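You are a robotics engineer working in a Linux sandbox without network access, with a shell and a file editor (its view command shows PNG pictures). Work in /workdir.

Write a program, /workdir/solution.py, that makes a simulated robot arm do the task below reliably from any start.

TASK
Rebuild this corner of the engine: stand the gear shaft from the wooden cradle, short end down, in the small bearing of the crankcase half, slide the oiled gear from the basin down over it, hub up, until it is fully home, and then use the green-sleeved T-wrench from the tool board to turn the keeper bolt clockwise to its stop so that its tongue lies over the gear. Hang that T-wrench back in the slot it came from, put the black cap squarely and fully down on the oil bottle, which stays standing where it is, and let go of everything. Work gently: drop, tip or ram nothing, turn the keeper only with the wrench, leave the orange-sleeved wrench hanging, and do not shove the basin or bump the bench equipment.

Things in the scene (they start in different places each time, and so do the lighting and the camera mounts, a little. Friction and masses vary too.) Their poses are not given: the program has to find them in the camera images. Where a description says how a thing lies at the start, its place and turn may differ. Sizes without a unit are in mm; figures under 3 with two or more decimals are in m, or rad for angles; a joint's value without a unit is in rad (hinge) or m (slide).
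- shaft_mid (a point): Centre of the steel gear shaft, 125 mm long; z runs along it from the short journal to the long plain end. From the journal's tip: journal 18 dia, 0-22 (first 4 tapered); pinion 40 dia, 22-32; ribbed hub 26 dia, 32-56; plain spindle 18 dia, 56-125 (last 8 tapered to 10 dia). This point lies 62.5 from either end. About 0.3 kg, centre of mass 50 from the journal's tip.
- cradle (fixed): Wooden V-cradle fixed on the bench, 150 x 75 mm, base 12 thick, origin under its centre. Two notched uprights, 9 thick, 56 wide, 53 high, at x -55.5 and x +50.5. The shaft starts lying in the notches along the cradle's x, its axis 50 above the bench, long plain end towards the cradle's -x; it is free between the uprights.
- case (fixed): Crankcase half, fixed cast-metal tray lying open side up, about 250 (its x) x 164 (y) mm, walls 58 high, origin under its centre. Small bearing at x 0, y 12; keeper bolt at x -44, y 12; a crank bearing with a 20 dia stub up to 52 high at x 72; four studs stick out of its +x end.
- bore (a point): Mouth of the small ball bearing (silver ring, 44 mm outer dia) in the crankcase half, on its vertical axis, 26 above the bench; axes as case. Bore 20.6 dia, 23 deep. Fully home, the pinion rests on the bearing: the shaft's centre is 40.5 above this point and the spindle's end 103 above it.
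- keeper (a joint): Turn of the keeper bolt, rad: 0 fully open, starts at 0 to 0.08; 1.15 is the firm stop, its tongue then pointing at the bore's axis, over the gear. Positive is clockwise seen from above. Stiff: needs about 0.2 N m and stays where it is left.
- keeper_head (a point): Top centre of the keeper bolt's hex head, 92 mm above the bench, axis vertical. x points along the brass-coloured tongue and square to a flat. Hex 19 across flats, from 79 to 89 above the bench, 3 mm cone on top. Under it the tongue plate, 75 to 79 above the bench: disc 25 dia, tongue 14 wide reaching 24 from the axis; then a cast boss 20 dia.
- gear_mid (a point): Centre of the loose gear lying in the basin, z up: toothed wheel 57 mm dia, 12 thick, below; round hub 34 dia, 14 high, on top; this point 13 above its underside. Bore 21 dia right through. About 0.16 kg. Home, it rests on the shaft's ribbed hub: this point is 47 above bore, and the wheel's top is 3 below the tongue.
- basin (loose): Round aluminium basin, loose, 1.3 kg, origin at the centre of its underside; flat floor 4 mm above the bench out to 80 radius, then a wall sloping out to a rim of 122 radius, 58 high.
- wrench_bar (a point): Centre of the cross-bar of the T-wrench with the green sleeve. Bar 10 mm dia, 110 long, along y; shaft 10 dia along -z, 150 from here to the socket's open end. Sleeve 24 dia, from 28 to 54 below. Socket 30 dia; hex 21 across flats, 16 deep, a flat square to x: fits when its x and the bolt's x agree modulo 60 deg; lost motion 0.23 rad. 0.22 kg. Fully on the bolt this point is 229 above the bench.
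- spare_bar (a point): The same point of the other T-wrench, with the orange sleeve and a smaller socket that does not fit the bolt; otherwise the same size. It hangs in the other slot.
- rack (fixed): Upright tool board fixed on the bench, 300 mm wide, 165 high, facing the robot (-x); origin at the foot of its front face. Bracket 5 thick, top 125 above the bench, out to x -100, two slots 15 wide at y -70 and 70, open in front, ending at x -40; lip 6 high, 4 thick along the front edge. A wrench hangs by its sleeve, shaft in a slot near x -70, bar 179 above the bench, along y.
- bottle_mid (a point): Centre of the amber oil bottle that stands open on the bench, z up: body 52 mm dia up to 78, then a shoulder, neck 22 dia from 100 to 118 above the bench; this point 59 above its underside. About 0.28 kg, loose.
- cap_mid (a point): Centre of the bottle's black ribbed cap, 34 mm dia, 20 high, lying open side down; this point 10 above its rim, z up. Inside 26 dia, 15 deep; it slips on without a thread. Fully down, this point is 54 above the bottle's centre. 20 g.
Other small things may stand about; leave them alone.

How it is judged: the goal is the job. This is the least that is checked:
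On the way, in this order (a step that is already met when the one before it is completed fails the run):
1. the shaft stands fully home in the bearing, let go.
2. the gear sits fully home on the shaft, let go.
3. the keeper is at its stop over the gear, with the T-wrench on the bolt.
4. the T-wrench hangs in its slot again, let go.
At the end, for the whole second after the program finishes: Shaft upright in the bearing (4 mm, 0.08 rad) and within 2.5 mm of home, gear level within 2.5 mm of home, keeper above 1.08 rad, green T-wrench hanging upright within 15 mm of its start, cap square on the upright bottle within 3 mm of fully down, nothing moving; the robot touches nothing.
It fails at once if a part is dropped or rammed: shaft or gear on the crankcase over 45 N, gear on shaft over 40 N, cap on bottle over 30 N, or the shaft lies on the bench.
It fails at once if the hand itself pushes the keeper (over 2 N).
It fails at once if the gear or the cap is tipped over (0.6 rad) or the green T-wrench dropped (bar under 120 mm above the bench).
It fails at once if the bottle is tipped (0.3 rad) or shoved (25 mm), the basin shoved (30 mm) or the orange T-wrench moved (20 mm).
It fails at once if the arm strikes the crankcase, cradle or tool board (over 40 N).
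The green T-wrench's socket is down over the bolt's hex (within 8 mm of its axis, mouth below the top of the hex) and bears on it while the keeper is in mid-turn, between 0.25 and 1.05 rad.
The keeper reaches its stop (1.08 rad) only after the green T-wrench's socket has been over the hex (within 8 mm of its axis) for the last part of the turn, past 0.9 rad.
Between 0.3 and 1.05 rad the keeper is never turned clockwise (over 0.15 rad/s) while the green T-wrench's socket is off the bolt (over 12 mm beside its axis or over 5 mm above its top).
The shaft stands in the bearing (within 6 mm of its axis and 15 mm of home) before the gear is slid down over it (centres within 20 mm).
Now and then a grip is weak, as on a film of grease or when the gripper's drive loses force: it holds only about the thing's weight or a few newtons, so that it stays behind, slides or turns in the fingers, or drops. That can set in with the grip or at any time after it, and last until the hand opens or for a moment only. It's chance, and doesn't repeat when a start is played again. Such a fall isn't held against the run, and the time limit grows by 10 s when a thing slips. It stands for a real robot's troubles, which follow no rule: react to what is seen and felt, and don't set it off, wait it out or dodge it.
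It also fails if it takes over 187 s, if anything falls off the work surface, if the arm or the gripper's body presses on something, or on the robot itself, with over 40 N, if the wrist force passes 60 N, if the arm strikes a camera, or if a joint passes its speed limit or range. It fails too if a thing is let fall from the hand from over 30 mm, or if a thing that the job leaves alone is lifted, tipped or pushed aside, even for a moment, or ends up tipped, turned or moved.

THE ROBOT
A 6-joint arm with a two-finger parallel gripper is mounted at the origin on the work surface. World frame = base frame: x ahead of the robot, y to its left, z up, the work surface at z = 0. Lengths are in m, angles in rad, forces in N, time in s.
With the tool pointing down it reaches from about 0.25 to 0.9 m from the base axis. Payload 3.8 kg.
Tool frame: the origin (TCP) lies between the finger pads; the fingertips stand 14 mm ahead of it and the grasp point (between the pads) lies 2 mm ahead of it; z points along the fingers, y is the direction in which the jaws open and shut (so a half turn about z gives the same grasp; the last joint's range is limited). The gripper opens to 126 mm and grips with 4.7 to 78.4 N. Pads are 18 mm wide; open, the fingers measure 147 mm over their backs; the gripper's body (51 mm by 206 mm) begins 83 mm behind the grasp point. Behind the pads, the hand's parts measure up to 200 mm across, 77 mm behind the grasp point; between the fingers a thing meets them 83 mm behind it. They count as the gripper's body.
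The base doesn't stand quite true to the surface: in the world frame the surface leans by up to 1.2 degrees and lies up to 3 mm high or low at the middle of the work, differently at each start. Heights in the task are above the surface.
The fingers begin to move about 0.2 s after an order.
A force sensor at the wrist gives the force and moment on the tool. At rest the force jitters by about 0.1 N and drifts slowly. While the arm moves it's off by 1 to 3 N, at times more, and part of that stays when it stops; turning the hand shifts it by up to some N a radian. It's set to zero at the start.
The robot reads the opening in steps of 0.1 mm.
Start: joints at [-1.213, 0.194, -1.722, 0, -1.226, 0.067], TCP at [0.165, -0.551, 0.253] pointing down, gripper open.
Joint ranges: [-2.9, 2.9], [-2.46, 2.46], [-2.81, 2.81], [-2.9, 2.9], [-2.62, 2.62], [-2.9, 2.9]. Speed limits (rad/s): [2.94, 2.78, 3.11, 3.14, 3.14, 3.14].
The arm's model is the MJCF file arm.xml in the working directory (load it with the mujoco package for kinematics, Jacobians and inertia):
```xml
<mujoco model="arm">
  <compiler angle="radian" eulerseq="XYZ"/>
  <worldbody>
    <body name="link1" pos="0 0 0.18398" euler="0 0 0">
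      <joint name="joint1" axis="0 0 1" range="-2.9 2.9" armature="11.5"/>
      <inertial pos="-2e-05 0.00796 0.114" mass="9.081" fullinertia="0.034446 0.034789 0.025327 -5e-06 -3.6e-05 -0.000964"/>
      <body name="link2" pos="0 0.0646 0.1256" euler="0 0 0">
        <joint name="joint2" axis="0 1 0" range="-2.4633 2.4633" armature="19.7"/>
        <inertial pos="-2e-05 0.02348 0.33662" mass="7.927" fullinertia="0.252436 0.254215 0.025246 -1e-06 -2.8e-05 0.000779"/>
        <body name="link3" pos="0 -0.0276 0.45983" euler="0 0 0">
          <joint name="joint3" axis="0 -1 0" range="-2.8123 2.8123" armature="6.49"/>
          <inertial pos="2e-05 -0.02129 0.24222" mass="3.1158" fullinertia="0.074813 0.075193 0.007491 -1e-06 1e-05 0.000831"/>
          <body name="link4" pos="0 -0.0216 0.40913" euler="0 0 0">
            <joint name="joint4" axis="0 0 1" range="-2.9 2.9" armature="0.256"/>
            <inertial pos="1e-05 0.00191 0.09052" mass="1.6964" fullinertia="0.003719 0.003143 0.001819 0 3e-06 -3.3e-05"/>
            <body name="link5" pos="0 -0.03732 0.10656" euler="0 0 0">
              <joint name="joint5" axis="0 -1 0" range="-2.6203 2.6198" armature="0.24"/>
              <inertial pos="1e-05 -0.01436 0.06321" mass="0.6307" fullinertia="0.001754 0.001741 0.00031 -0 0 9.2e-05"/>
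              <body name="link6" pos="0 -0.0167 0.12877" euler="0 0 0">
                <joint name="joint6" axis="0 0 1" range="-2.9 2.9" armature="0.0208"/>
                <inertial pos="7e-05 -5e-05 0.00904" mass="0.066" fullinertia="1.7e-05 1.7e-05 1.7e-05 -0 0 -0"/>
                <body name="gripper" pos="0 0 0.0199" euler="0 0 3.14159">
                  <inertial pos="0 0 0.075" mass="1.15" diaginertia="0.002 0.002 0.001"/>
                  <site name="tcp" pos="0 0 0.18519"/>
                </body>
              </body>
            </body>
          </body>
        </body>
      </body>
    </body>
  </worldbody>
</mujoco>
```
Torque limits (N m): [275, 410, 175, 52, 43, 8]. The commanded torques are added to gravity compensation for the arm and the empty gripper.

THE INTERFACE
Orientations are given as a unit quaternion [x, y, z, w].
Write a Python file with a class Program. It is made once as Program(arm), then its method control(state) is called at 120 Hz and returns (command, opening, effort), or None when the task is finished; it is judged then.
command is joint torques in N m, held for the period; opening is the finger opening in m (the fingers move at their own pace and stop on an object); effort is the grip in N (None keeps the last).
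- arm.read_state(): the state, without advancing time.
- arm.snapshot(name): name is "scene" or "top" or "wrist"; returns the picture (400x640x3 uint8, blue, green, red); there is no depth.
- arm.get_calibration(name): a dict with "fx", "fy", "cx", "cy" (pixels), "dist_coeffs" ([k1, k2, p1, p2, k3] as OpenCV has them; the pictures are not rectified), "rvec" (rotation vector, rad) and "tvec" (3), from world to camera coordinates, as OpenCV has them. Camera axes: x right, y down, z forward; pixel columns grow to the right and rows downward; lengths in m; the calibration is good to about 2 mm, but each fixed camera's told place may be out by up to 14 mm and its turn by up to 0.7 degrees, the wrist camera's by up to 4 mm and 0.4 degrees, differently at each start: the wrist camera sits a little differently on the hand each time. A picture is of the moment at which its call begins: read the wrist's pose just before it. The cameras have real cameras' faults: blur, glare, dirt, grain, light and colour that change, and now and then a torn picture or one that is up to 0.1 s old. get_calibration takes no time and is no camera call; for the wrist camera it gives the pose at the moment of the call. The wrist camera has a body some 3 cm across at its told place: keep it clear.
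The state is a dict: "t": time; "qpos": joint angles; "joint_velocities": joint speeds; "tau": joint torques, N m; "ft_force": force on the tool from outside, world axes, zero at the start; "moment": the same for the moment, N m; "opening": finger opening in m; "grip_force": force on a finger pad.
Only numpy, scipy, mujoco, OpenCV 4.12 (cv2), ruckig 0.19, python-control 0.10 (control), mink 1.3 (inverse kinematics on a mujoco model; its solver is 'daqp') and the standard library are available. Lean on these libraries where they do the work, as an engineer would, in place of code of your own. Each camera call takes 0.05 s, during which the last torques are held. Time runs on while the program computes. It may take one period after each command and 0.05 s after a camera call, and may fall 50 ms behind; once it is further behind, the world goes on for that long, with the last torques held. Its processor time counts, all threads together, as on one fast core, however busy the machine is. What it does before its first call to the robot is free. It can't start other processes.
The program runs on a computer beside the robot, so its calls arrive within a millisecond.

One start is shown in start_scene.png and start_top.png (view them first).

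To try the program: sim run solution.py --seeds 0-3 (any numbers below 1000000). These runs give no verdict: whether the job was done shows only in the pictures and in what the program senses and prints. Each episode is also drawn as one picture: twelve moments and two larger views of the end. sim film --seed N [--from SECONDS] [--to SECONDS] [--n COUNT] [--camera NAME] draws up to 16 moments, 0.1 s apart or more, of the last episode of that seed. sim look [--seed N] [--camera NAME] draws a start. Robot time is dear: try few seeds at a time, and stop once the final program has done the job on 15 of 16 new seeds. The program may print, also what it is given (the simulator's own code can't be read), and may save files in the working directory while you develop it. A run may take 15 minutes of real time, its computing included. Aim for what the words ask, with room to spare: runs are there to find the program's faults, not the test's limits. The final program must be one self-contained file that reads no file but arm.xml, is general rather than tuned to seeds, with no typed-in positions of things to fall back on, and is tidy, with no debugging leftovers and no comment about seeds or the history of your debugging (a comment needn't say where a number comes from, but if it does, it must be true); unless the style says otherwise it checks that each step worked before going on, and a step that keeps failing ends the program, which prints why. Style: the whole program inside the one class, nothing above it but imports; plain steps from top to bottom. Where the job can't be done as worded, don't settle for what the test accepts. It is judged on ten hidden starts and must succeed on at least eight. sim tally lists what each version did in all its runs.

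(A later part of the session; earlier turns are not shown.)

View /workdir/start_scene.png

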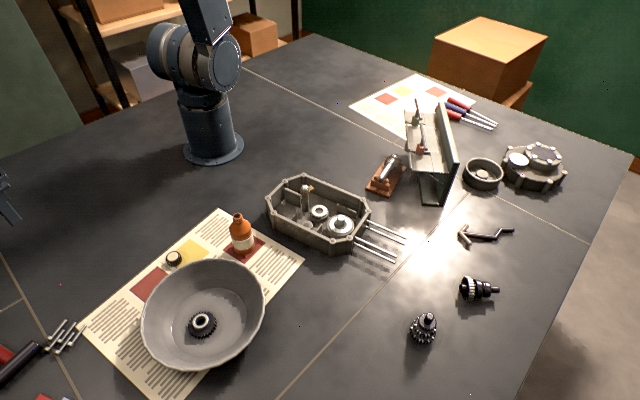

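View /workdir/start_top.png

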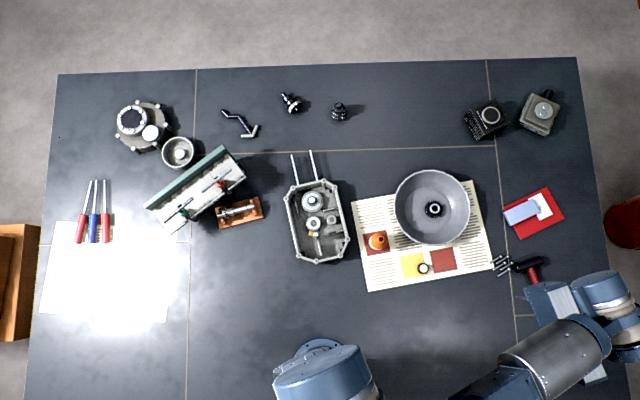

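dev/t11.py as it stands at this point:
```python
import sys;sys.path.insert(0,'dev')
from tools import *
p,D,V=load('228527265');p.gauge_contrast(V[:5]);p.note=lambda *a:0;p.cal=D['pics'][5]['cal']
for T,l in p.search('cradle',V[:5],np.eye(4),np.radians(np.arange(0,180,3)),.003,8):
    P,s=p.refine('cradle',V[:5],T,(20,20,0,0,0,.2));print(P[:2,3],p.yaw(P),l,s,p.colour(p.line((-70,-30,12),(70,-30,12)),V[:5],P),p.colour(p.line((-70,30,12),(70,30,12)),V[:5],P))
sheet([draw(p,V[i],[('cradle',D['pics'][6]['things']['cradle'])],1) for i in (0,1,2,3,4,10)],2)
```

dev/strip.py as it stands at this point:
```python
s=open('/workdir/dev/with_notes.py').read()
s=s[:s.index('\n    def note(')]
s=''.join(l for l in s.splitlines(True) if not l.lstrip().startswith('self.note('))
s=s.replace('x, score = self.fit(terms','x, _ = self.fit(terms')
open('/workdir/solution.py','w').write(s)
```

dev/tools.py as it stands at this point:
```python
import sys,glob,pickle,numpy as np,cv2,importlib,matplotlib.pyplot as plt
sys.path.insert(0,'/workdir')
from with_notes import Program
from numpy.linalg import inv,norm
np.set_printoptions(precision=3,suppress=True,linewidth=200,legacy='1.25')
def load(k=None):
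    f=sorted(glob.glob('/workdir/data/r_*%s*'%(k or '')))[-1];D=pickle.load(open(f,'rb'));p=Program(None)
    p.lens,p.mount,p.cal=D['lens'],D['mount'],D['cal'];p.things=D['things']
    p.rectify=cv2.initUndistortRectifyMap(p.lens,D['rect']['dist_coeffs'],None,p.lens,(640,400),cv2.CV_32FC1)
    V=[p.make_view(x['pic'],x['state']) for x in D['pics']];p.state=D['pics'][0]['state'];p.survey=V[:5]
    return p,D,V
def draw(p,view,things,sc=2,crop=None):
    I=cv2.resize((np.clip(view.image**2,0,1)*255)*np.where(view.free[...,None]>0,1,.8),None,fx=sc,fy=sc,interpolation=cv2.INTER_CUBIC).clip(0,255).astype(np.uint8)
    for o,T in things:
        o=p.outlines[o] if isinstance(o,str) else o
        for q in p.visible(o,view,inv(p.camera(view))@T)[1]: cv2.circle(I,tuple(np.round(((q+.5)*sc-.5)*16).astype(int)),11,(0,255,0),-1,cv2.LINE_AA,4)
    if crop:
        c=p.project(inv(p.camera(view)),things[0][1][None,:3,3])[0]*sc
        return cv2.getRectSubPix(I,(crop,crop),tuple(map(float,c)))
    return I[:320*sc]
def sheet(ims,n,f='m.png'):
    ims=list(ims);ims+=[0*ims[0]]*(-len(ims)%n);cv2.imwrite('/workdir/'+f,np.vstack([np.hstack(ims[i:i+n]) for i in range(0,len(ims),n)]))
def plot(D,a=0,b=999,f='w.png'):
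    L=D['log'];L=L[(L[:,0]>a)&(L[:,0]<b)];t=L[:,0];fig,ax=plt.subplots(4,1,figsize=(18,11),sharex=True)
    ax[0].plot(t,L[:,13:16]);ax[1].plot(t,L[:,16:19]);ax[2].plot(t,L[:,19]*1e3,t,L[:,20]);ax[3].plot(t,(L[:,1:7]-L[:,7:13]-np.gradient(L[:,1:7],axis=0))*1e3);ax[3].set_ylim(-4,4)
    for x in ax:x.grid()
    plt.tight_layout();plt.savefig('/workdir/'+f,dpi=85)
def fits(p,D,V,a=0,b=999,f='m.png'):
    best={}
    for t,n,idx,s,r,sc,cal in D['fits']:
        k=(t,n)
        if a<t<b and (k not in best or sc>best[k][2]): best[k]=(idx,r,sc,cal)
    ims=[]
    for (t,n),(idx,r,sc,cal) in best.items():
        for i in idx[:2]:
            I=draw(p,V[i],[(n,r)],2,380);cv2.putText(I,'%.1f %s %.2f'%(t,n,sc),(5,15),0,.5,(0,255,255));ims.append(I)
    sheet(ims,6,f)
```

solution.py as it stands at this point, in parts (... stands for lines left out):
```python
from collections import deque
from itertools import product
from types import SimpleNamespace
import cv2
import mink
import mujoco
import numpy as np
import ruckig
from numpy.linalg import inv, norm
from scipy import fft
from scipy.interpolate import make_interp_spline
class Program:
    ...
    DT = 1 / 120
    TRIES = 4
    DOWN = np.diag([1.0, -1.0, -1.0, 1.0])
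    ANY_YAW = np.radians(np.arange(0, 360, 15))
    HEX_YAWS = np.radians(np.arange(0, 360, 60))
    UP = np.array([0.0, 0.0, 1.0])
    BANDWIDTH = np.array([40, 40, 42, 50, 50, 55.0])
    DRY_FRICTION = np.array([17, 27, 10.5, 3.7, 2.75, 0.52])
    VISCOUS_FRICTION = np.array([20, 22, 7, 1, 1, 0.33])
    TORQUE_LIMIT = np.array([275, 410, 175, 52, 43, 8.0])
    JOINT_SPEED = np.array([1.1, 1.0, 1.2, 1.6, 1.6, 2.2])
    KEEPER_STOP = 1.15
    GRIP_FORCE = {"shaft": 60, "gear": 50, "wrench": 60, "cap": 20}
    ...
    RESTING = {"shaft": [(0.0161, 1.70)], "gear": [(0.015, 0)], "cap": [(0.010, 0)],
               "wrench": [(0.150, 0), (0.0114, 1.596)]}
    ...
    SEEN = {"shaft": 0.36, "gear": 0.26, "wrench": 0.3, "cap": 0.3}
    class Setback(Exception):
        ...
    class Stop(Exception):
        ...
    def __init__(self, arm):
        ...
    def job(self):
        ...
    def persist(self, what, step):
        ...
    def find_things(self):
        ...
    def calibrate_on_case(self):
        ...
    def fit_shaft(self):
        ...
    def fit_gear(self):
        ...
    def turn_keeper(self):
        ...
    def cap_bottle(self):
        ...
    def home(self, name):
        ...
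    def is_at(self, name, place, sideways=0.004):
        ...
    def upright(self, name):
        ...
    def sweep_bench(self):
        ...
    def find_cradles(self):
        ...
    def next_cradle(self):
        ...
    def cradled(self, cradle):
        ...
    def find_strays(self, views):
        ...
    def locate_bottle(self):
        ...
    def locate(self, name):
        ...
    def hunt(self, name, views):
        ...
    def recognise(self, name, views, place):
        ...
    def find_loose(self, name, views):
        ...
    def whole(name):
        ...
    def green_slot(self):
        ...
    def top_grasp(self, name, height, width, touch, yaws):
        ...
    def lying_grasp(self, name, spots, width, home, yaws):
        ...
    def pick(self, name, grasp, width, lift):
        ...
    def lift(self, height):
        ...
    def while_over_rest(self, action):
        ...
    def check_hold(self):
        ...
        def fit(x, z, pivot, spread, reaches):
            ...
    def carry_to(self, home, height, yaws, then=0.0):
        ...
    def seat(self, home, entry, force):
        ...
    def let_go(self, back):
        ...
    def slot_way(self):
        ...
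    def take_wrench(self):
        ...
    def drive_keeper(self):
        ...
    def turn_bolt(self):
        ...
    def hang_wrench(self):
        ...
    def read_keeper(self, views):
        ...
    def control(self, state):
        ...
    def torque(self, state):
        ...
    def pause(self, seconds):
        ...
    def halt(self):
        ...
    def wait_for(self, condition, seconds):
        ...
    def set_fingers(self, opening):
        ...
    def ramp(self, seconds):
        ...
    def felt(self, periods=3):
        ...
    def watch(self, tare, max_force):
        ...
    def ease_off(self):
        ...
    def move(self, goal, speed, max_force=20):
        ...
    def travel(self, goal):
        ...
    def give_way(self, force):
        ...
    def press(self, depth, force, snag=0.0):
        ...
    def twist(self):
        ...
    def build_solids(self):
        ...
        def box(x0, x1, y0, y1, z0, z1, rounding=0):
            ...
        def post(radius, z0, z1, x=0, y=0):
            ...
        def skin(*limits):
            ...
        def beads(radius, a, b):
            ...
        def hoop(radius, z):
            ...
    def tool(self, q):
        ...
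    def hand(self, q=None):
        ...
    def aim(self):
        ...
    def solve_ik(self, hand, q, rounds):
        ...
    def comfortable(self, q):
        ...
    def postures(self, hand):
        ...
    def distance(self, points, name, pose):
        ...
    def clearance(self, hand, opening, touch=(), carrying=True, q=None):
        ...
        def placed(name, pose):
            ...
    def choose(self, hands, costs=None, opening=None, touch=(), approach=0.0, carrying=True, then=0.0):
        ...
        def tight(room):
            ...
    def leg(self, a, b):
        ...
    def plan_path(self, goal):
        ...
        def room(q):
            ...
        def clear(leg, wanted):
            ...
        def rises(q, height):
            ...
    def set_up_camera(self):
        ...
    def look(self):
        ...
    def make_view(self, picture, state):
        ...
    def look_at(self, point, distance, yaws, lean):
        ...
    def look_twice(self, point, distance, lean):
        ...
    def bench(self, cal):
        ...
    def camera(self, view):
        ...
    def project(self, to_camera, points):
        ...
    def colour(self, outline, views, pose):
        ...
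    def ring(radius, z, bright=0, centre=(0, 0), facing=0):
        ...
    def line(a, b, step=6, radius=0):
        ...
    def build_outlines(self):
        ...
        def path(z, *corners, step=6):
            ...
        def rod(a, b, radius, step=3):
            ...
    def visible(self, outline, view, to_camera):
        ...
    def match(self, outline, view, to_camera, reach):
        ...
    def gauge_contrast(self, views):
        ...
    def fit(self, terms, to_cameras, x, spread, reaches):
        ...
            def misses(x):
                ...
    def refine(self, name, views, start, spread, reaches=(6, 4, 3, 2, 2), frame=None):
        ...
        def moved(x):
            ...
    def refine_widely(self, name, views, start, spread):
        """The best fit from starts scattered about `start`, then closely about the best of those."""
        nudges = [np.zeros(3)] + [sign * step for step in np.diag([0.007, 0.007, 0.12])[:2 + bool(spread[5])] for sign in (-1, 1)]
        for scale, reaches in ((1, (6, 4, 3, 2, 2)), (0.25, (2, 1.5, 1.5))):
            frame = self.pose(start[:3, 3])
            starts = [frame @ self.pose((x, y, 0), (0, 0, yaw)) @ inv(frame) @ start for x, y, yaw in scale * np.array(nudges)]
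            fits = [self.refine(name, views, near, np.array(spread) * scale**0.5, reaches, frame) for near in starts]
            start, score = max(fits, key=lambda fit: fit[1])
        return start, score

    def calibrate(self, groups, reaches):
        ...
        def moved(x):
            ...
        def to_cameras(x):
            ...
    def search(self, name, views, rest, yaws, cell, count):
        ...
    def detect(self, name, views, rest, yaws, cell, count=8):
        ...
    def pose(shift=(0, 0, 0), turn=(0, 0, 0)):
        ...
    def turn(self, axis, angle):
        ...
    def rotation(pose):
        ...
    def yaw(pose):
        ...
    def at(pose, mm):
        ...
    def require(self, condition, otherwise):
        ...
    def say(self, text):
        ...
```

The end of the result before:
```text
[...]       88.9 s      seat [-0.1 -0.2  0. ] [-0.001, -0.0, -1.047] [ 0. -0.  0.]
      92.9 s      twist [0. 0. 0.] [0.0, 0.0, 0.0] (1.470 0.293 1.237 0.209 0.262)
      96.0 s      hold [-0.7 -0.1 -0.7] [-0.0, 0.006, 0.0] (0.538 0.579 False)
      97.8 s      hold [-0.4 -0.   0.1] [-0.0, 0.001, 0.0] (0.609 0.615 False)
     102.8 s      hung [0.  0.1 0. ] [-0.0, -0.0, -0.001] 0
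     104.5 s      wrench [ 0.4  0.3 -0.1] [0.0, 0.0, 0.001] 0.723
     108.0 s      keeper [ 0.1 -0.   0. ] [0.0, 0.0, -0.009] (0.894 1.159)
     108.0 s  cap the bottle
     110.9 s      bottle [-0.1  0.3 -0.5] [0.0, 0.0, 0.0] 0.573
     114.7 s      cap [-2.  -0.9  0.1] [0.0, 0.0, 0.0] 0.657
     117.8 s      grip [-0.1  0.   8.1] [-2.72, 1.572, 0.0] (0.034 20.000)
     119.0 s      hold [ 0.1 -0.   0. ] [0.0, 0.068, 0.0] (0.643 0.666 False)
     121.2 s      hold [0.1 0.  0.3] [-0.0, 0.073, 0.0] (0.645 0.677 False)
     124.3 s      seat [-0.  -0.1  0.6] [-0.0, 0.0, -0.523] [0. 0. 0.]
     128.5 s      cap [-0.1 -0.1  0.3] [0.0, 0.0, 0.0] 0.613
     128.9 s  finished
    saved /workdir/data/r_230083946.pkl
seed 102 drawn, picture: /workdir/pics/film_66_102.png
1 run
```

```bash
cd /workdir && export OMP_NUM_THREADS=1 OPENBLAS_NUM_THREADS=1; cat > dev/t11.py <<'E'
import sys;sys.path.insert(0,'dev')
from tools import *
p,D,V=load('230103585');p.gauge_contrast(V[:5]);R=inv(p.things['rack']);ims=[];F=[]
for t,n,idx,s,r,sc,cal in D['fits']:
    if n=='wrench' and 62<t<64: print(t,idx,(R@s)[:3,3]*1e3,(R@r)[:3,3]*1e3,sc);I=idx;F.append((sc,r))
T=max(F,key=lambda f:f[0])[1]
for y in np.arange(-2,12): print(y,p.refine('wrench',[V[i] for i in I],T@p.pose((0,y/1e3,0)),(2,.3,1,0,0,.02),(2,1.5))[1])
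for y in (0,.008):
    ims+=[draw(p,V[i],[('wrench',T@p.pose((0,y,0)))],2,480) for i in I]
sheet(ims,4)
p,D,V=load('230083946');plot(D,24,48);L=D['log'];
for t in np.arange(26,41,1.): r=L[np.searchsorted(L[:,0],t)];print(t,r[1:7],p.hand(r[1:7])[:3,3],p.hand(r[1:7])[:3,2])
E
python dev/t11.py
```

View /workdir/m.png

View /workdir/w.png

```text
63.1167 [22, 23] [-70.  70. 179.] [-69.772  69.713 179.301] 0.47855420886120237
63.1167 [22, 23] [-76.742  71.882 179.   ] [-77.649  70.011 179.273] 0.38949775950666155
63.1167 [22, 23] [-63.258  68.118 179.   ] [-64.759  69.988 179.039] 0.278937395694116
63.1167 [22, 23] [-71.882  63.258 179.   ] [-71.609  62.655 178.861] 0.5668871770175394
63.1167 [22, 23] [-68.118  76.742 179.   ] [-69.041  76.916 179.055] 0.3845894510228302
63.1167 [22, 23] [-70.  70. 179.] [-69.421  69.356 179.172] 0.4580719845268607
63.1167 [22, 23] [-70.  70. 179.] [-69.208  68.409 179.134] 0.3404335246339911
63.1167 [22, 23] [-71.609  62.655 178.861] [-71.624  62.581 178.822] 0.5728239870214491
63.1167 [22, 23] [-73.294  63.125 178.861] [-71.689  62.665 178.839] 0.5609730957055283
63.1167 [22, 23] [-69.923  62.184 178.861] [-69.113  62.271 179.049] 0.3726792343933723
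63.1167 [22, 23] [-72.079  60.969 178.861] [-71.786  61.283 178.83 ] 0.5465742880659287
63.1167 [22, 23] [-71.138  64.34  178.861] [-71.532  64.121 178.802] 0.5704074457718349
63.1167 [22, 23] [-71.609  62.655 178.861] [-71.643  62.607 178.83 ] 0.570496897657584
63.1167 [22, 23] [-71.609  62.655 178.861] [-71.614  62.565 178.829] 0.5674425700851328
-2 0.5403831429670857
-1 0.5618027256528545
0 0.5707116622158657
1 0.5685431052556025
2 0.568567247227903
3 0.5798226357956939
4 0.5978067508733986
5 0.6126343246453666
6 0.6374794206584936
7 0.6884813297033728
8 0.647921859586833
9 0.6446219941121796
10 0.5930857268668732
11 0.5618440506718906
26.0 [ 0.141  0.464 -2.011 -2.433  1.175  0.248] [0.407 0.318 0.09 ] [-0.395  0.543 -0.741]
27.0 [ 0.141  0.464 -2.011 -2.433  1.175  0.248] [0.407 0.318 0.09 ] [-0.395  0.543 -0.741]
28.0 [ 0.098  0.433 -1.995 -2.442  1.237  0.264] [0.418 0.303 0.118] [-0.391  0.565 -0.726]
29.0 [-0.117  0.326 -1.753 -2.504  1.641  0.371] [0.49  0.204 0.3  ] [-0.379  0.636 -0.673]
30.0 [-0.224  0.408 -1.248 -2.566  2.046  0.479] [0.563 0.105 0.483] [-0.4   0.58 -0.71]
31.0 [-0.323  0.436 -1.205 -2.38   2.112  0.504] [0.579 0.078 0.534] [-0.342  0.732 -0.589]
32.0 [-0.484  0.254 -2.068 -1.509  1.912  0.482] [0.561 0.08  0.534] [0.257 0.931 0.261]
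33.0 [-0.174  0.038 -2.538 -0.637  1.712  0.461] [0.542 0.082 0.534] [0.69  0.483 0.539]
34.0 [ 0.365 -0.126 -2.608  0.234  1.511  0.439] [0.524 0.083 0.534] [0.835 0.077 0.545]
35.0 [ 0.776 -0.346 -2.426  1.105  1.311  0.417] [0.506 0.085 0.534] [ 0.916 -0.308  0.255]
36.0 [ 0.669 -0.522 -2.104  1.976  1.111  0.396] [0.488 0.087 0.534] [ 0.855 -0.377 -0.355]
37.0 [ 0.217 -0.645 -2.047  2.81   0.919  0.375] [0.471 0.089 0.534] [ 0.762 -0.104 -0.639]
38.0 [ 0.351 -0.644 -2.27   2.486  0.755  0.818] [0.47  0.09  0.422] [ 0.798 -0.158 -0.582]
39.0 [ 0.436 -0.339 -2.531  1.771  0.45   1.692] [0.469 0.092 0.202] [ 0.797 -0.105 -0.595]
40.0 [ 0.418 -0.215 -2.535  1.613  0.383  1.885] [0.469 0.093 0.154] [ 0.761 -0.077 -0.644]
```

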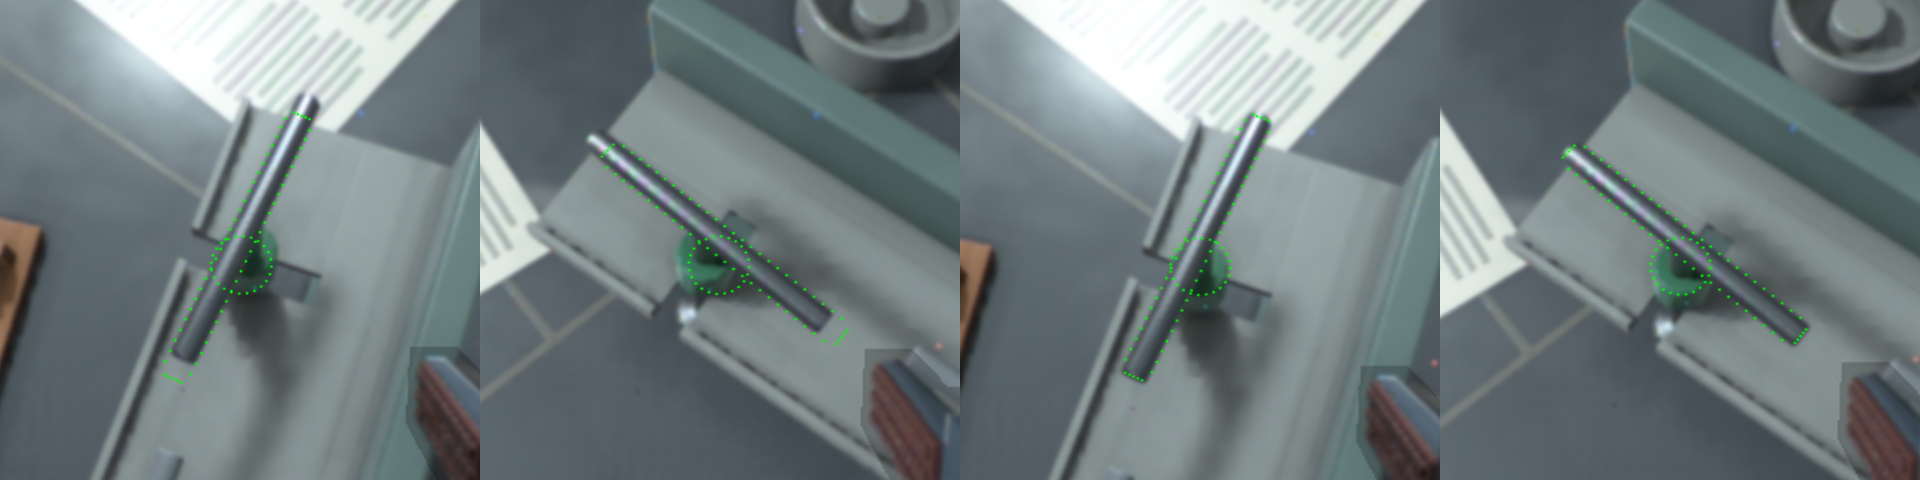

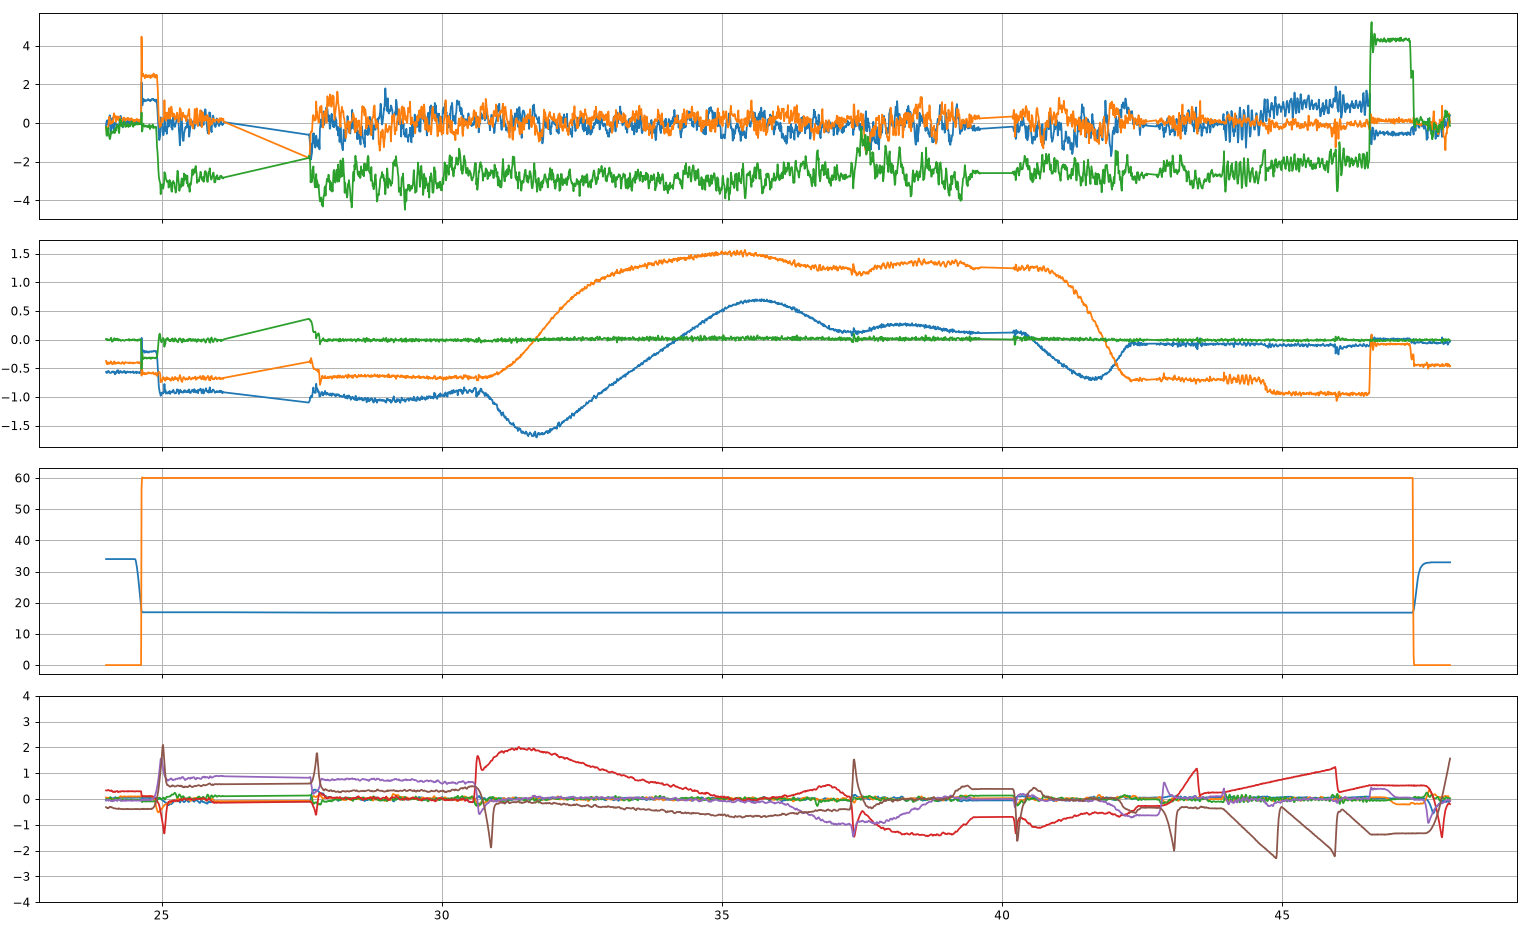

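```bash
cd /workdir && export OMP_NUM_THREADS=1 OPENBLAS_NUM_THREADS=1; python - <<'E'
s=open('dev/with_notes.py').read()
def rep(a,b):
    global s
    assert s.count(a)==1,(s.count(a),a); s=s.replace(a,b)
rep("for scale, reaches in ((1, (6, 4, 3, 2, 2)), (0.25, (2, 1.5, 1.5))):","for scale, reaches in ((1, (6, 4, 3, 2, 2)), (1, (3, 2, 1.5)), (0.5, (3, 2, 1.5)), (0.25, (2, 1.5, 1.5))):")
rep("then closely about the best of those.","then ever closer about the best so far.")
open('dev/with_notes.py','w').write(s)
E
cat > dev/t17.py <<'E'
import sys,time;sys.path.insert(0,'dev')
from tools import *
for f in sorted(glob.glob('data/r_*'))[-22:]:
    p,D,V=load(f[7:16]);F=[x for x in D['fits'] if x[1]=='wrench']
    if not F: continue
    p.gauge_contrast(V[:5]);t,n,idx,s,*_=F[0];old=max([x for x in F if x[0]==t],key=lambda x:x[5]);R=inv(p.things['rack']);out=''
    for d in ((0,0),(.003,.002),(-.003,-.002)):
        t0=time.time();T,sc=p.refine_widely('wrench',[V[i] for i in idx],s@p.pose((*d,0)),(5,4,1,0,0,.1));out+=' %s %.2f'%(((R@T)[:3,3]*1e3).round(1),sc)
    print(f[7:16],((R@old[4])[:3,3]*1e3).round(1),out,'%.2fs'%(time.time()-t0))
E
python dev/t17.py; cat dev/kin.py
```

```text
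226783956 [-71.7 -70.1 179.4]  [-71.7 -70.  179.7] 0.69 [-71.7 -70.  179.7] 0.69 [-71.7 -70.  179.7] 0.69 0.54s
226868740 [-71.9  70.  178.9]  [-71.9  70.1 178.8] 0.65 [-71.9  70.  178.8] 0.65 [-71.9  70.1 178.8] 0.64 0.46s
226899642 [-68.  -70.5 178.9]  [-68.  -70.5 178.9] 0.69 [-68.1 -70.6 178.9] 0.69 [-68.  -70.6 178.9] 0.69 0.38s
227513220 [-68.9 -70.3 179. ]  [-68.9 -70.4 179. ] 0.71 [-68.9 -70.3 178.9] 0.71 [-68.9 -70.3 178.9] 0.71 0.47s
227542618 [-71.7 -70.  179.3]  [-71.7 -69.9 179.6] 0.69 [-71.7 -69.9 179.6] 0.69 [-71.7 -69.9 179.6] 0.69 0.42s
228093234 [-67.7 -69.9 178.8]  [-67.7 -70.1 178.6] 0.68 [-67.6 -70.1 178.6] 0.68 [-67.6 -70.  178.6] 0.68 0.25s
228116991 [-69.5  69.7 179. ]  [-69.6  69.7 179. ] 0.69 [-69.5  69.8 179. ] 0.69 [-69.6  69.8 179. ] 0.69 0.27s
228141177 [-69.  -70.4 178.8]  [-69.  -70.4 178.6] 0.67 [-69.  -70.4 178.6] 0.67 [-69.  -70.4 178.6] 0.67 0.20s
228153623 [-68.1 -70.3 179.2]  [-68.1 -70.4 179.2] 0.70 [-68.1 -70.3 179.2] 0.70 [-68.1 -70.3 179.2] 0.70 0.21s
228675031 [-70.3 -70.1 178.9]  [-70.3 -70.1 179. ] 0.63 [-70.3 -70.1 178.8] 0.63 [-70.3 -70.3 179.2] 0.64 0.32s
228708436 [-68.   69.3 178.9]  [-68.   69.3 178.7] 0.68 [-68.   69.3 178.7] 0.68 [-68.   69.  178.8] 0.68 0.52s
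228709236 [-67.7  68.9 179.2]  [-67.7  68.9 179.2] 0.72 [-67.7  68.9 179.2] 0.72 [-67.7  68.9 179.2] 0.72 0.33s
228711095 [-71.2  69.7 179.2]  [-71.2  70.  179.3] 0.70 [-71.2  69.7 179.4] 0.70 [-71.2  69.6 179.3] 0.70 0.22s
228715952 [-71.8  69.7 179.2]  [-71.8  69.7 179.3] 0.65 [-71.8  69.8 179.2] 0.65 [-71.8  69.7 179.3] 0.65 0.26s
228724596 [-71.6 -70.4 179.5]  [-71.6 -70.5 179.7] 0.72 [-71.6 -70.5 179.7] 0.72 [-71.6 -70.4 179.7] 0.72 0.27s
228735371 [-69.6 -70.4 179.4]  [-69.6 -70.4 179.6] 0.67 [-69.5 -70.4 179.6] 0.67 [-69.6 -70.4 179.6] 0.67 0.28s
230083946 [-69.8  69.4 179.2]  [-69.8  69.4 179.1] 0.66 [-69.8  69.5 179.1] 0.66 [-69.8  69.5 179.3] 0.66 0.32s
230103585 [-71.6  62.6 178.8]  [-71.   69.6 178.7] 0.69 [-71.   69.6 178.8] 0.69 [-71.   69.7 178.7] 0.69 0.32s
# planning-only harness: perfect tracking, perception stubbed with the truth
import sys,time;sys.path.insert(0,'/workdir')
import numpy as np,pickle,glob
from numpy.linalg import inv,norm
from solution import Program
np.set_printoptions(precision=2,suppress=True,linewidth=200,legacy='1.25')
D=pickle.load(open(sorted(glob.glob('/workdir/data/r_*'))[0],'rb'))
def layout(p,r):
    P=lambda x,y,z=0,a=0:p.pose((x,y,z),(0,0,a));U=r.uniform
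    def pts(n,T):
        o=[]
        for b in p.blocks[n]:
            for a in np.arange(32)*np.pi/16:
                d=np.array([np.cos(a),np.sin(a)]);e=d*b[3] if b[6]==b[3] else d/abs(d).max()*b[3:5];o.append([*(T[:2,:2]@(b[:2]+e)+T[:2,3]),.03,0])
        return np.array(o)
    while 1:
        t=dict(case=P(U(.47,.57),U(-.1,.1),0,U(-.22,.22)),rack=P(U(.58,.7),U(.15,.42),0,U(.1,.72)),cradle=P(U(.33,.52),U(.17,.37),0,U(1.6,2.45)),basin=P(U(.5,.67),U(-.45,-.23)),bottle=P(U(.29,.52),U(-.33,-.15),.059),cap=P(U(.29,.47),U(-.43,-.23),.01))
        t['gear']=t['basin']@P(U(-.02,.02),U(-.02,.02),.017)
        rel=inv(t['rack'])@t['cradle']
        if rel[0,3]>-.148 or (r.random()<.6 and rel[0,3]<-.18): continue
        if norm(t['cap'][:2,3]-t['bottle'][:2,3])<.065 or min(norm(t[n][:2,3]-t['basin'][:2,3]) for n in('cap','bottle'))<.16: continue
        if min(p.distance(pts(n,t[n]),'case',t['case']) for n in ('rack','cradle','basin','bottle'))<.012: continue
        if p.distance(pts('cradle',t['cradle']),'rack',t['rack'])<.005: continue
        return t
def real(i):
    D=pickle.load(open(sorted(glob.glob('/workdir/data/r_*'))[i],'rb'));t=D['pics'][9]['things'];t['cradle']=D['things']['cradle'];return t
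class K(Program):
    def note(s,*a):pass
    def say(s,t):
        if 'setback' in t or 'giving' in t: s.msgs.append(s.cur+':'+t)
        else: s.cur=t[:18]
    def set_up_camera(s): s.mount=D['mount'];s.lens=D['lens']
    def look(s):
        yield from s.pause(.25)
    def detect(s,n,*a): return [(1,s.truth[n])]
    def calibrate(s,*a):pass
    def find_strays(s,v): s.strays=[s.pose((.295,.11,0))]
    def refine(s,n,v,start,*a,**k):
        if n=='shaft' and abs(start[2,2])<.1 and not s.held: return start,.6 if start[:3,2]@s.truth['cradle'][:3,0]<0 else .2
        return start,.6
    def colour(s,o,v,T): return np.array([0,.3*((inv(s.truth['rack'])@T)[1,3]*s.slot>0),0])
    def read_keeper(s,v): return getattr(s,'keeper',.04)
    def check_hold(s,*a,**k):
        yield from s.pause(.25);return False
    def press(s,d,*a,**k): yield from s.move(s.pose((0,0,-d))@s.aim(),.02)
    def twist(s):
        yield from s.move(s.aim()@s.turn(2,1.5),.02);s.keeper=1.15
    def torque(s,st): s.last_speed=(s.q-s.last_q)/s.DT;s.last_q=s.q;return None
    def pick(s,n,g,w,l):
        s.w=w
        if n=='shaft':
            r=inv(g[0])@s.things[n];s.info='lean %.2f flip %d room %.0f q %s'%(np.arcsin(-r[2,2]),r[0,2]>0,1e3*s.clearance(g[0],.034,('shaft',)),g[1][3:])
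        return (yield from super().pick(n,g,w,l))
    def let_go(s,b):
        s.info+=' %s %.0f'%(s.held,1e3*s.clearance(s.aim(),s.grip_width+.016,(),False));return (yield from super().let_go(b))
    def require(s,c,o):
        if not c:
            import traceback;o+=str([f.name for f in traceback.extract_stack()[-5:-1]])
        super().require(c,o)
    def read_state(s): return s.state
def run(seed,cls=K):
    p=cls(None);p.arm=p;r=np.random.default_rng(abs(seed));p.truth=layout(p,r) if seed>=0 else real(-seed-1);p.slot=r.choice([-1,1]);p.msgs=[];p.info='';p.w=0
    q=np.array([-1.213,0.194,-1.722,0,-1.226,0.067]);t=0;vmax=0;zmax=0;qm=0;big=0
    while 1:
        st=dict(t=t,qpos=q,ft_force=np.zeros(3),moment=np.zeros(3),opening=max(p.opening,p.w),grip_force=p.effort*(p.opening==0))
        c=time.process_time();o=p.control(st);c=time.process_time()-c;big+=c*(c>.02)
        if o is None:break
        zmax=max(zmax,p.aim()[2,3]*(p.held=='shaft'));vmax=max(vmax,abs(p.q-q).max()*120);q=p.q.copy();t+=1/120;qm=max(qm,abs(q[5]))
    rel=inv(p.truth['rack'])@p.truth['cradle']
    return '%d t=%.0f cpu %.1f v=%.1f q6 %.2f rel %.0f %.0f %.2f | %s %s'%(seed,t,big,vmax,qm,rel[0,3]*1e3,rel[1,3]*1e3,p.yaw(rel),p.info+' z %.2f'%zmax,p.msgs[:1] or '')
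if __name__=='__main__':
    from multiprocessing import Pool
    for l in Pool(4).imap(run,eval(sys.argv[1])):print(l)
```

```bash
cd /workdir && export OMP_NUM_THREADS=1 OPENBLAS_NUM_THREADS=1; python - <<'E'
s=open('dev/kin.py').read()
s=s.replace("sys.path.insert(0,'/workdir')","sys.path.insert(0,'/workdir/dev')").replace('from solution','from with_notes')
s=s.replace("    def calibrate(s,*a):pass","    def calibrate(s,*a):pass\n    def gauge_contrast(s,*a):pass\n    def find_cradles(s): return [s.truth['cradle']]")
s=s.replace("    D=pickle.load(open(sorted(glob.glob('/workdir/data/r_*'))[i],'rb'))","    D=pickle.load(open('/workdir/'+(pickle.load(open('/workdir/dev/distinct.pkl','rb'))+['data/r_230083946.pkl','data/r_230103585.pkl'])[i],'rb'))")
s=s.replace("zmax=max(zmax,","th+=(p.held=='shaft')/120;zmax=max(zmax,").replace("big=0\n","big=0;th=0\n").replace("' z %.2f'%zmax","' z %.2f held %.1f'%(zmax,th)")
open('dev/kin.py','w').write(s)
E
time python dev/kin.py "[i for i in range(-24,40) if i!=-15]" > dev/k0.txt; cut -c1-200 dev/k0.txt
```

```text
-24 t=103 cpu 6.3 v=2.2 q6 2.59 rel -239 9 1.69 | lean 0.40 flip 0 room 21 q [ 0.56 -0.82 -1.98] shaft 15 gear 30 wrench 0 cap 20 z 0.15 held 7.3 
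-23 t=105 cpu 6.6 v=2.2 q6 2.59 rel -260 108 2.30 | lean 0.40 flip 0 room 25 q [ 0.42 -1.05 -2.25] shaft 8 gear 30 wrench 0 cap 20 z 0.19 held 8.3 
-22 t=104 cpu 8.6 v=2.2 q6 2.55 rel -283 -2 1.66 | lean 0.70 flip 0 room 16 q [ 0.61 -1.23 -2.5 ] shaft 24 gear 30 wrench 0 cap 20 z 0.16 held 7.3 
-21 t=106 cpu 8.6 v=2.2 q6 2.50 rel -281 107 1.86 | lean 0.70 flip 0 room 16 q [ 0.68 -1.18 -2.44] shaft 24 gear 30 wrench 0 cap 20 z 0.19 held 8.6 
-20 t=106 cpu 7.0 v=2.2 q6 2.57 rel -160 28 1.32 | lean 0.40 flip 0 room 17 q [ 0.98 -0.49 -2.49] shaft 17 gear 22 wrench 0 cap 20 z 0.19 held 8.5 
-19 t=104 cpu 7.3 v=2.2 q6 2.55 rel -254 44 1.33 | lean 0.70 flip 0 room 16 q [ 0.74 -1.15 -2.11] shaft 19 gear 30 wrench 0 cap 20 z 0.18 held 8.1 
-18 t=108 cpu 7.9 v=2.2 q6 2.61 rel -146 34 1.65 | lean 0.40 flip 0 room 20 q [-1.04  0.53 -0.66] shaft 20 gear 30 wrench 0 cap 20 z 0.18 held 9.5 
-17 t=106 cpu 5.9 v=2.2 q6 2.62 rel -298 197 2.23 | lean 0.70 flip 0 room 16 q [ 0.67 -1.19 -2.45] shaft 27 gear 30 wrench 0 cap 20 z 0.22 held 9.0 
-16 t=106 cpu 5.3 v=2.2 q6 2.42 rel -263 -48 1.41 | lean 0.70 flip 0 room 16 q [ 0.72 -1.13 -2.42] shaft 24 gear 30 wrench 0 cap 20 z 0.16 held 7.3 
-14 t=102 cpu 7.1 v=2.2 q6 2.46 rel -239 59 1.42 | lean 0.55 flip 0 room 17 q [ 0.57 -1.16 -1.94] shaft 24 gear 30 wrench 0 cap 20 z 0.16 held 7.2 
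-13 t=103 cpu 7.6 v=2.2 q6 2.64 rel -186 -115 1.93 | lean 0.28 flip 0 room 16 q [ 0.67 -0.7  -2.64] shaft 14 gear 30 wrench 0 cap 20 z 0.16 held 7.5 
-12 t=106 cpu 5.6 v=2.2 q6 2.85 rel -136 21 1.81 | lean 0.28 flip 0 room 16 q [ 1.61 -0.63  2.64] shaft 16 gear 30 wrench 0 cap 20 z 0.18 held 8.4 
-11 t=104 cpu 7.1 v=2.2 q6 2.59 rel -187 135 1.58 | lean 0.40 flip 0 room 20 q [ 0.97 -0.55 -2.59] shaft 15 gear 25 wrench 0 cap 20 z 0.21 held 8.8 
-10 t=105 cpu 5.9 v=2.2 q6 2.85 rel -140 1 1.58 | lean 0.55 flip 0 room 13 q [ 1.62 -0.81  2.65] shaft 19 gear 30 wrench 0 cap 20 z 0.15 held 7.4 
-9 t=103 cpu 7.2 v=2.2 q6 2.65 rel -173 156 1.91 | lean 0.40 flip 0 room 17 q [-1.68  0.63 -0.37] shaft 14 gear 30 wrench 0 cap 20 z 0.18 held 9.8 
-8 t=104 cpu 7.7 v=2.2 q6 2.62 rel -174 83 1.58 | lean 0.40 flip 0 room 18 q [ 1.07 -0.46 -2.6 ] shaft 15 gear 30 wrench 0 cap 20 z 0.15 held 7.6 
-7 t=107 cpu 9.9 v=2.2 q6 2.58 rel -156 27 1.53 | lean 0.40 flip 0 room 12 q [-1.92  0.62 -0.07] shaft 13 gear 30 wrench 0 cap 20 z 0.18 held 9.8 
-6 t=105 cpu 7.6 v=2.2 q6 2.55 rel -171 84 1.91 | lean 0.55 flip 0 room 17 q [-1.71  0.84 -0.46] shaft 19 gear 30 wrench 0 cap 20 z 0.15 held 8.8 
-5 t=108 cpu 9.3 v=2.2 q6 2.56 rel -174 176 1.90 | lean 0.40 flip 0 room 17 q [-1.76  0.67 -0.35] shaft 15 gear 30 wrench 0 cap 20 z 0.15 held 9.0 
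-4 t=106 cpu 8.3 v=2.2 q6 2.58 rel -200 204 1.50 | lean 0.55 flip 0 room 15 q [ 0.86 -0.8  -2.42] shaft 12 gear 30 wrench 0 cap 20 z 0.19 held 8.3 
-3 t=106 cpu 10.2 v=2.2 q6 2.70 rel -158 -15 1.62 | lean 0.28 flip 0 room 6 q [ 0.83 -0.6  -2.7 ] shaft 17 gear 30 wrench 0 cap 20 z 0.16 held 7.8 
-2 t=107 cpu 11.3 v=2.2 q6 2.85 rel -150 63 2.04 | lean 0.28 flip 0 room 17 q [ 1.41 -0.74  2.7 ] shaft 16 gear 30 wrench 0 cap 20 z 0.18 held 8.3 
-1 t=102 cpu 6.4 v=2.2 q6 2.59 rel -200 -44 1.27 | lean 0.70 flip 0 room 16 q [ 0.77 -1.09 -2.36] shaft 24 gear 30 wrench 0 cap 20 z 0.16 held 7.2 
0 t=103 cpu 7.7 v=2.2 q6 2.66 rel -313 -21 1.75 | lean 0.70 flip 0 room 16 q [ 0.59 -1.25 -2.53] shaft 24 gear 30 wrench 0 cap 20 z 0.16 held 7.4 
1 t=104 cpu 5.2 v=2.2 q6 2.62 rel -227 51 1.24 | lean 0.70 flip 0 room 16 q [ 1.   -0.87 -2.26] shaft 24 gear 30 wrench 0 cap 20 z 0.19 held 8.3 
2 t=100 cpu 5.5 v=2.2 q6 2.61 rel -261 7 1.28 | lean 0.55 flip 0 room 16 q [ 0.53 -1.17 -1.99] shaft 30 gear 30 wrench 0 cap 20 z 0.16 held 7.1 
3 t=100 cpu 7.1 v=2.2 q6 2.59 rel -172 111 1.71 | lean 0.28 flip 0 room 22 q [ 0.95 -0.41 -2.59] shaft 16 gear 30 wrench 0 cap 20 z 0.16 held 7.6 
4 t=104 cpu 7.3 v=2.2 q6 2.58 rel -263 164 1.33 | lean 0.40 flip 0 room 17 q [ 0.45 -1.06 -1.85] shaft 15 gear 30 wrench 0 cap 20 z 0.18 held 8.2 
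5 t=105 cpu 5.8 v=2.2 q6 2.51 rel -203 115 2.11 | lean 0.28 flip 0 room 17 q [ 0.65 -0.64 -2.42] shaft 7 gear 30 wrench 0 cap 20 z 0.18 held 8.6 
6 t=102 cpu 4.9 v=2.2 q6 2.57 rel -319 58 1.65 | lean 0.70 flip 0 room 16 q [ 0.73 -1.12 -2.41] shaft 24 gear 30 wrench 0 cap 20 z 0.19 held 8.0 
7 t=103 cpu 7.3 v=2.2 q6 2.59 rel -154 182 1.44 | lean 0.28 flip 0 room 19 q [ 0.86 -0.5  -2.59] shaft 17 gear 30 wrench 0 cap 20 z 0.16 held 7.6 
8 t=106 cpu 7.6 v=2.2 q6 2.57 rel -205 49 1.58 | lean 0.40 flip 0 room 19 q [ 0.64 -0.85 -2.52] shaft 15 gear 30 wrench 0 cap 20 z 0.15 held 7.3 
9 t=103 cpu 6.3 v=2.2 q6 2.67 rel -167 -42 1.67 | lean 0.28 flip 0 room 9 q [ 0.74 -0.66 -2.67] shaft 17 gear 30 wrench 0 cap 20 z 0.15 held 7.7 
10 t=102 cpu 5.2 v=2.2 q6 2.56 rel -172 163 1.08 | lean 0.70 flip 0 room 14 q [ 0.93 -0.94 -2.42] shaft 30 gear 30 wrench 0 cap 20 z 0.16 held 7.4 
11 t=106 cpu 4.4 v=2.2 q6 2.45 rel -249 80 1.85 | lean 0.70 flip 0 room 16 q [ 0.77 -1.09 -2.35] shaft 24 gear 30 wrench 0 cap 20 z 0.19 held 8.5 
12 t=107 cpu 6.7 v=2.2 q6 2.34 rel -306 178 1.51 | lean 0.70 flip 0 room 16 q [ 0.81 -1.05 -2.33] shaft 24 gear 30 wrench 0 cap 20 z 0.16 held 7.9 
13 t=101 cpu 5.6 v=2.2 q6 2.61 rel -219 -47 2.14 | lean 0.28 flip 0 room 15 q [ 0.44 -0.9  -2.57] shaft 15 gear 30 wrench 0 cap 20 z 0.15 held 7.6 
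14 t=103 cpu 5.0 v=2.2 q6 2.54 rel -193 80 1.56 | lean 0.40 flip 0 room 20 q [ 0.84 -0.59 -2.39] shaft 15 gear 30 wrench 0 cap 20 z 0.15 held 7.4 
15 t=103 cpu 5.6 v=2.2 q6 2.54 rel -266 -101 2.20 | lean 0.55 flip 0 room 21 q [ 0.51 -1.15 -2.42] shaft 28 gear 30 wrench 0 cap 20 z 0.16 held 7.4 
16 t=107 cpu 6.8 v=2.2 q6 2.38 rel -268 -72 1.80 | lean 0.40 flip 0 room 17 q [ 0.39 -1.14 -1.88] shaft 15 gear 30 wrench 0 cap 20 z 0.18 held 8.0 
17 t=101 cpu 7.0 v=2.2 q6 2.60 rel -157 -65 1.28 | lean 0.40 flip 0 room 16 q [ 0.97 -0.53 -2.56] shaft 17 gear 30 wrench 0 cap 20 z 0.16 held 7.5 
18 t=104 cpu 6.8 v=2.2 q6 2.53 rel -265 24 1.40 | lean 0.70 flip 0 room 16 q [ 0.79 -1.08 -2.3 ] shaft 24 gear 30 wrench 0 cap 20 z 0.16 held 7.4 
19 t=103 cpu 7.4 v=2.2 q6 2.57 rel -321 77 1.66 | lean 0.70 flip 0 room 16 q [ 0.85 -1.01 -2.32] shaft 24 gear 30 wrench 0 cap 20 z 0.19 held 8.1 
20 t=106 cpu 7.3 v=2.2 q6 2.53 rel -192 224 1.46 | lean 0.40 flip 0 room 10 q [ 0.68 -0.72 -2.29] shaft 13 gear 30 wrench 0 cap 20 z 0.18 held 8.3 
21 t=107 cpu 6.0 v=2.2 q6 2.47 rel -197 189 1.14 | lean 0.70 flip 0 room 16 q [ 1.05 -0.81 -2.19] shaft 15 gear 30 wrench 0 cap 20 z 0.16 held 7.3 
22 t=105 cpu 6.7 v=2.2 q6 2.43 rel -225 -62 1.96 | lean 0.40 flip 0 room 16 q [ 0.6  -0.86 -2.41] shaft 15 gear 30 wrench 0 cap 20 z 0.15 held 7.5 
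23 t=103 cpu 7.6 v=2.2 q6 2.61 rel -195 52 1.59 | lean 0.28 flip 0 room 10 q [ 0.51 -0.68 -2.16] shaft 15 gear 30 wrench 0 cap 20 z 0.15 held 7.4 
24 t=107 cpu 8.2 v=2.2 q6 2.54 rel -153 45 2.20 | lean 0.28 flip 0 room 14 q [-1.34  0.67 -0.79] shaft 16 gear 30 wrench 0 cap 20 z 0.15 held 9.2 
25 t=103 cpu 7.8 v=2.2 q6 2.61 rel -323 4 1.73 | lean 0.40 flip 0 room 16 q [ 0.5  -0.95 -1.85] shaft 15 gear 30 wrench 0 cap 20 z 0.18 held 7.9 
26 t=108 cpu 5.4 v=2.2 q6 2.85 rel -166 16 2.06 | lean 0.40 flip 0 room 21 q [ 1.72 -0.66  2.63] shaft 20 gear 30 wrench 0 cap 20 z 0.18 held 8.1 
27 t=102 cpu 5.6 v=2.2 q6 2.47 rel -275 -189 1.63 | lean 0.70 flip 0 room 16 q [ 0.72 -1.16 -2.13] shaft 19 gear 30 wrench 0 cap 20 z 0.18 held 7.6 
28 t=106 cpu 6.2 v=2.2 q6 2.56 rel -295 3 1.74 | lean 0.70 flip 0 room 17 q [ 0.58 -1.3  -2.18] shaft 19 gear 30 wrench 0 cap 20 z 0.18 held 8.0 
29 t=106 cpu 6.3 v=2.2 q6 2.28 rel -157 -118 2.20 | lean 0.55 flip 0 room 17 q [-2.09  1.02 -0.51] shaft 16 gear 30 wrench 0 cap 20 z 0.15 held 9.5 
30 t=103 cpu 7.0 v=2.2 q6 2.57 rel -309 18 1.30 | lean 0.70 flip 0 room 17 q [ 0.62 -1.26 -2.16] shaft 19 gear 30 wrench 0 cap 20 z 0.18 held 7.8 
31 t=108 cpu 5.8 v=2.2 q6 2.46 rel -236 -178 1.82 | lean 0.70 flip 0 room 18 q [ 0.61 -1.24 -2.23] shaft 19 gear 30 wrench 0 cap 20 z 0.18 held 7.8 
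32 t=102 cpu 5.2 v=2.2 q6 2.63 rel -256 100 1.84 | lean 0.70 flip 0 room 16 q [ 0.74 -1.11 -2.39] shaft 24 gear 30 wrench 0 cap 20 z 0.19 held 8.4 
33 t=103 cpu 5.5 v=2.2 q6 2.50 rel -286 159 1.71 | lean 0.70 flip 0 room 16 q [ 0.62 -1.22 -2.43] shaft 30 gear 30 wrench 0 cap 20 z 0.19 held 8.2 
34 t=105 cpu 9.5 v=2.2 q6 2.85 rel -166 193 1.66 | lean 0.40 flip 0 room 22 q [ 2.1  -0.5   2.53] shaft 20 gear 30 wrench 0 cap 20 z 0.18 held 8.9 
35 t=101 cpu 4.9 v=2.2 q6 2.57 rel -260 -14 1.35 | lean 0.70 flip 0 room 16 q [ 0.71 -1.16 -2.39] shaft 24 gear 30 wrench 0 cap 20 z 0.16 held 7.4 
36 t=113 cpu 8.4 v=2.2 q6 2.45 rel -194 64 1.53 | lean 0.40 flip 0 room 16 q [ 0.75 -0.48 -1.98] shaft 20 gear 20 wrench 0 cap 20 z 0.28 held 9.3 
37 t=104 cpu 5.4 v=2.2 q6 2.49 rel -241 32 1.24 | lean 0.70 flip 0 room 16 q [ 0.98 -0.88 -2.26] shaft 24 gear 30 wrench 0 cap 20 z 0.19 held 8.2 
38 t=106 cpu 6.6 v=2.2 q6 2.50 rel -154 55 1.61 | lean 0.55 flip 0 room 13 q [-1.75  0.78 -0.36] shaft 19 gear 30 wrench 0 cap 20 z 0.15 held 8.9 
39 t=102 cpu 6.6 v=2.2 q6 2.61 rel -265 68 1.81 | lean 0.70 flip 0 room 17 q [ 0.51 -1.31 -2.46] shaft 29 gear 30 wrench 0 cap 20 z 0.19 held 8.2 

real	3m30.615s
user	13m23.525s
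sys	0m5.399s
```

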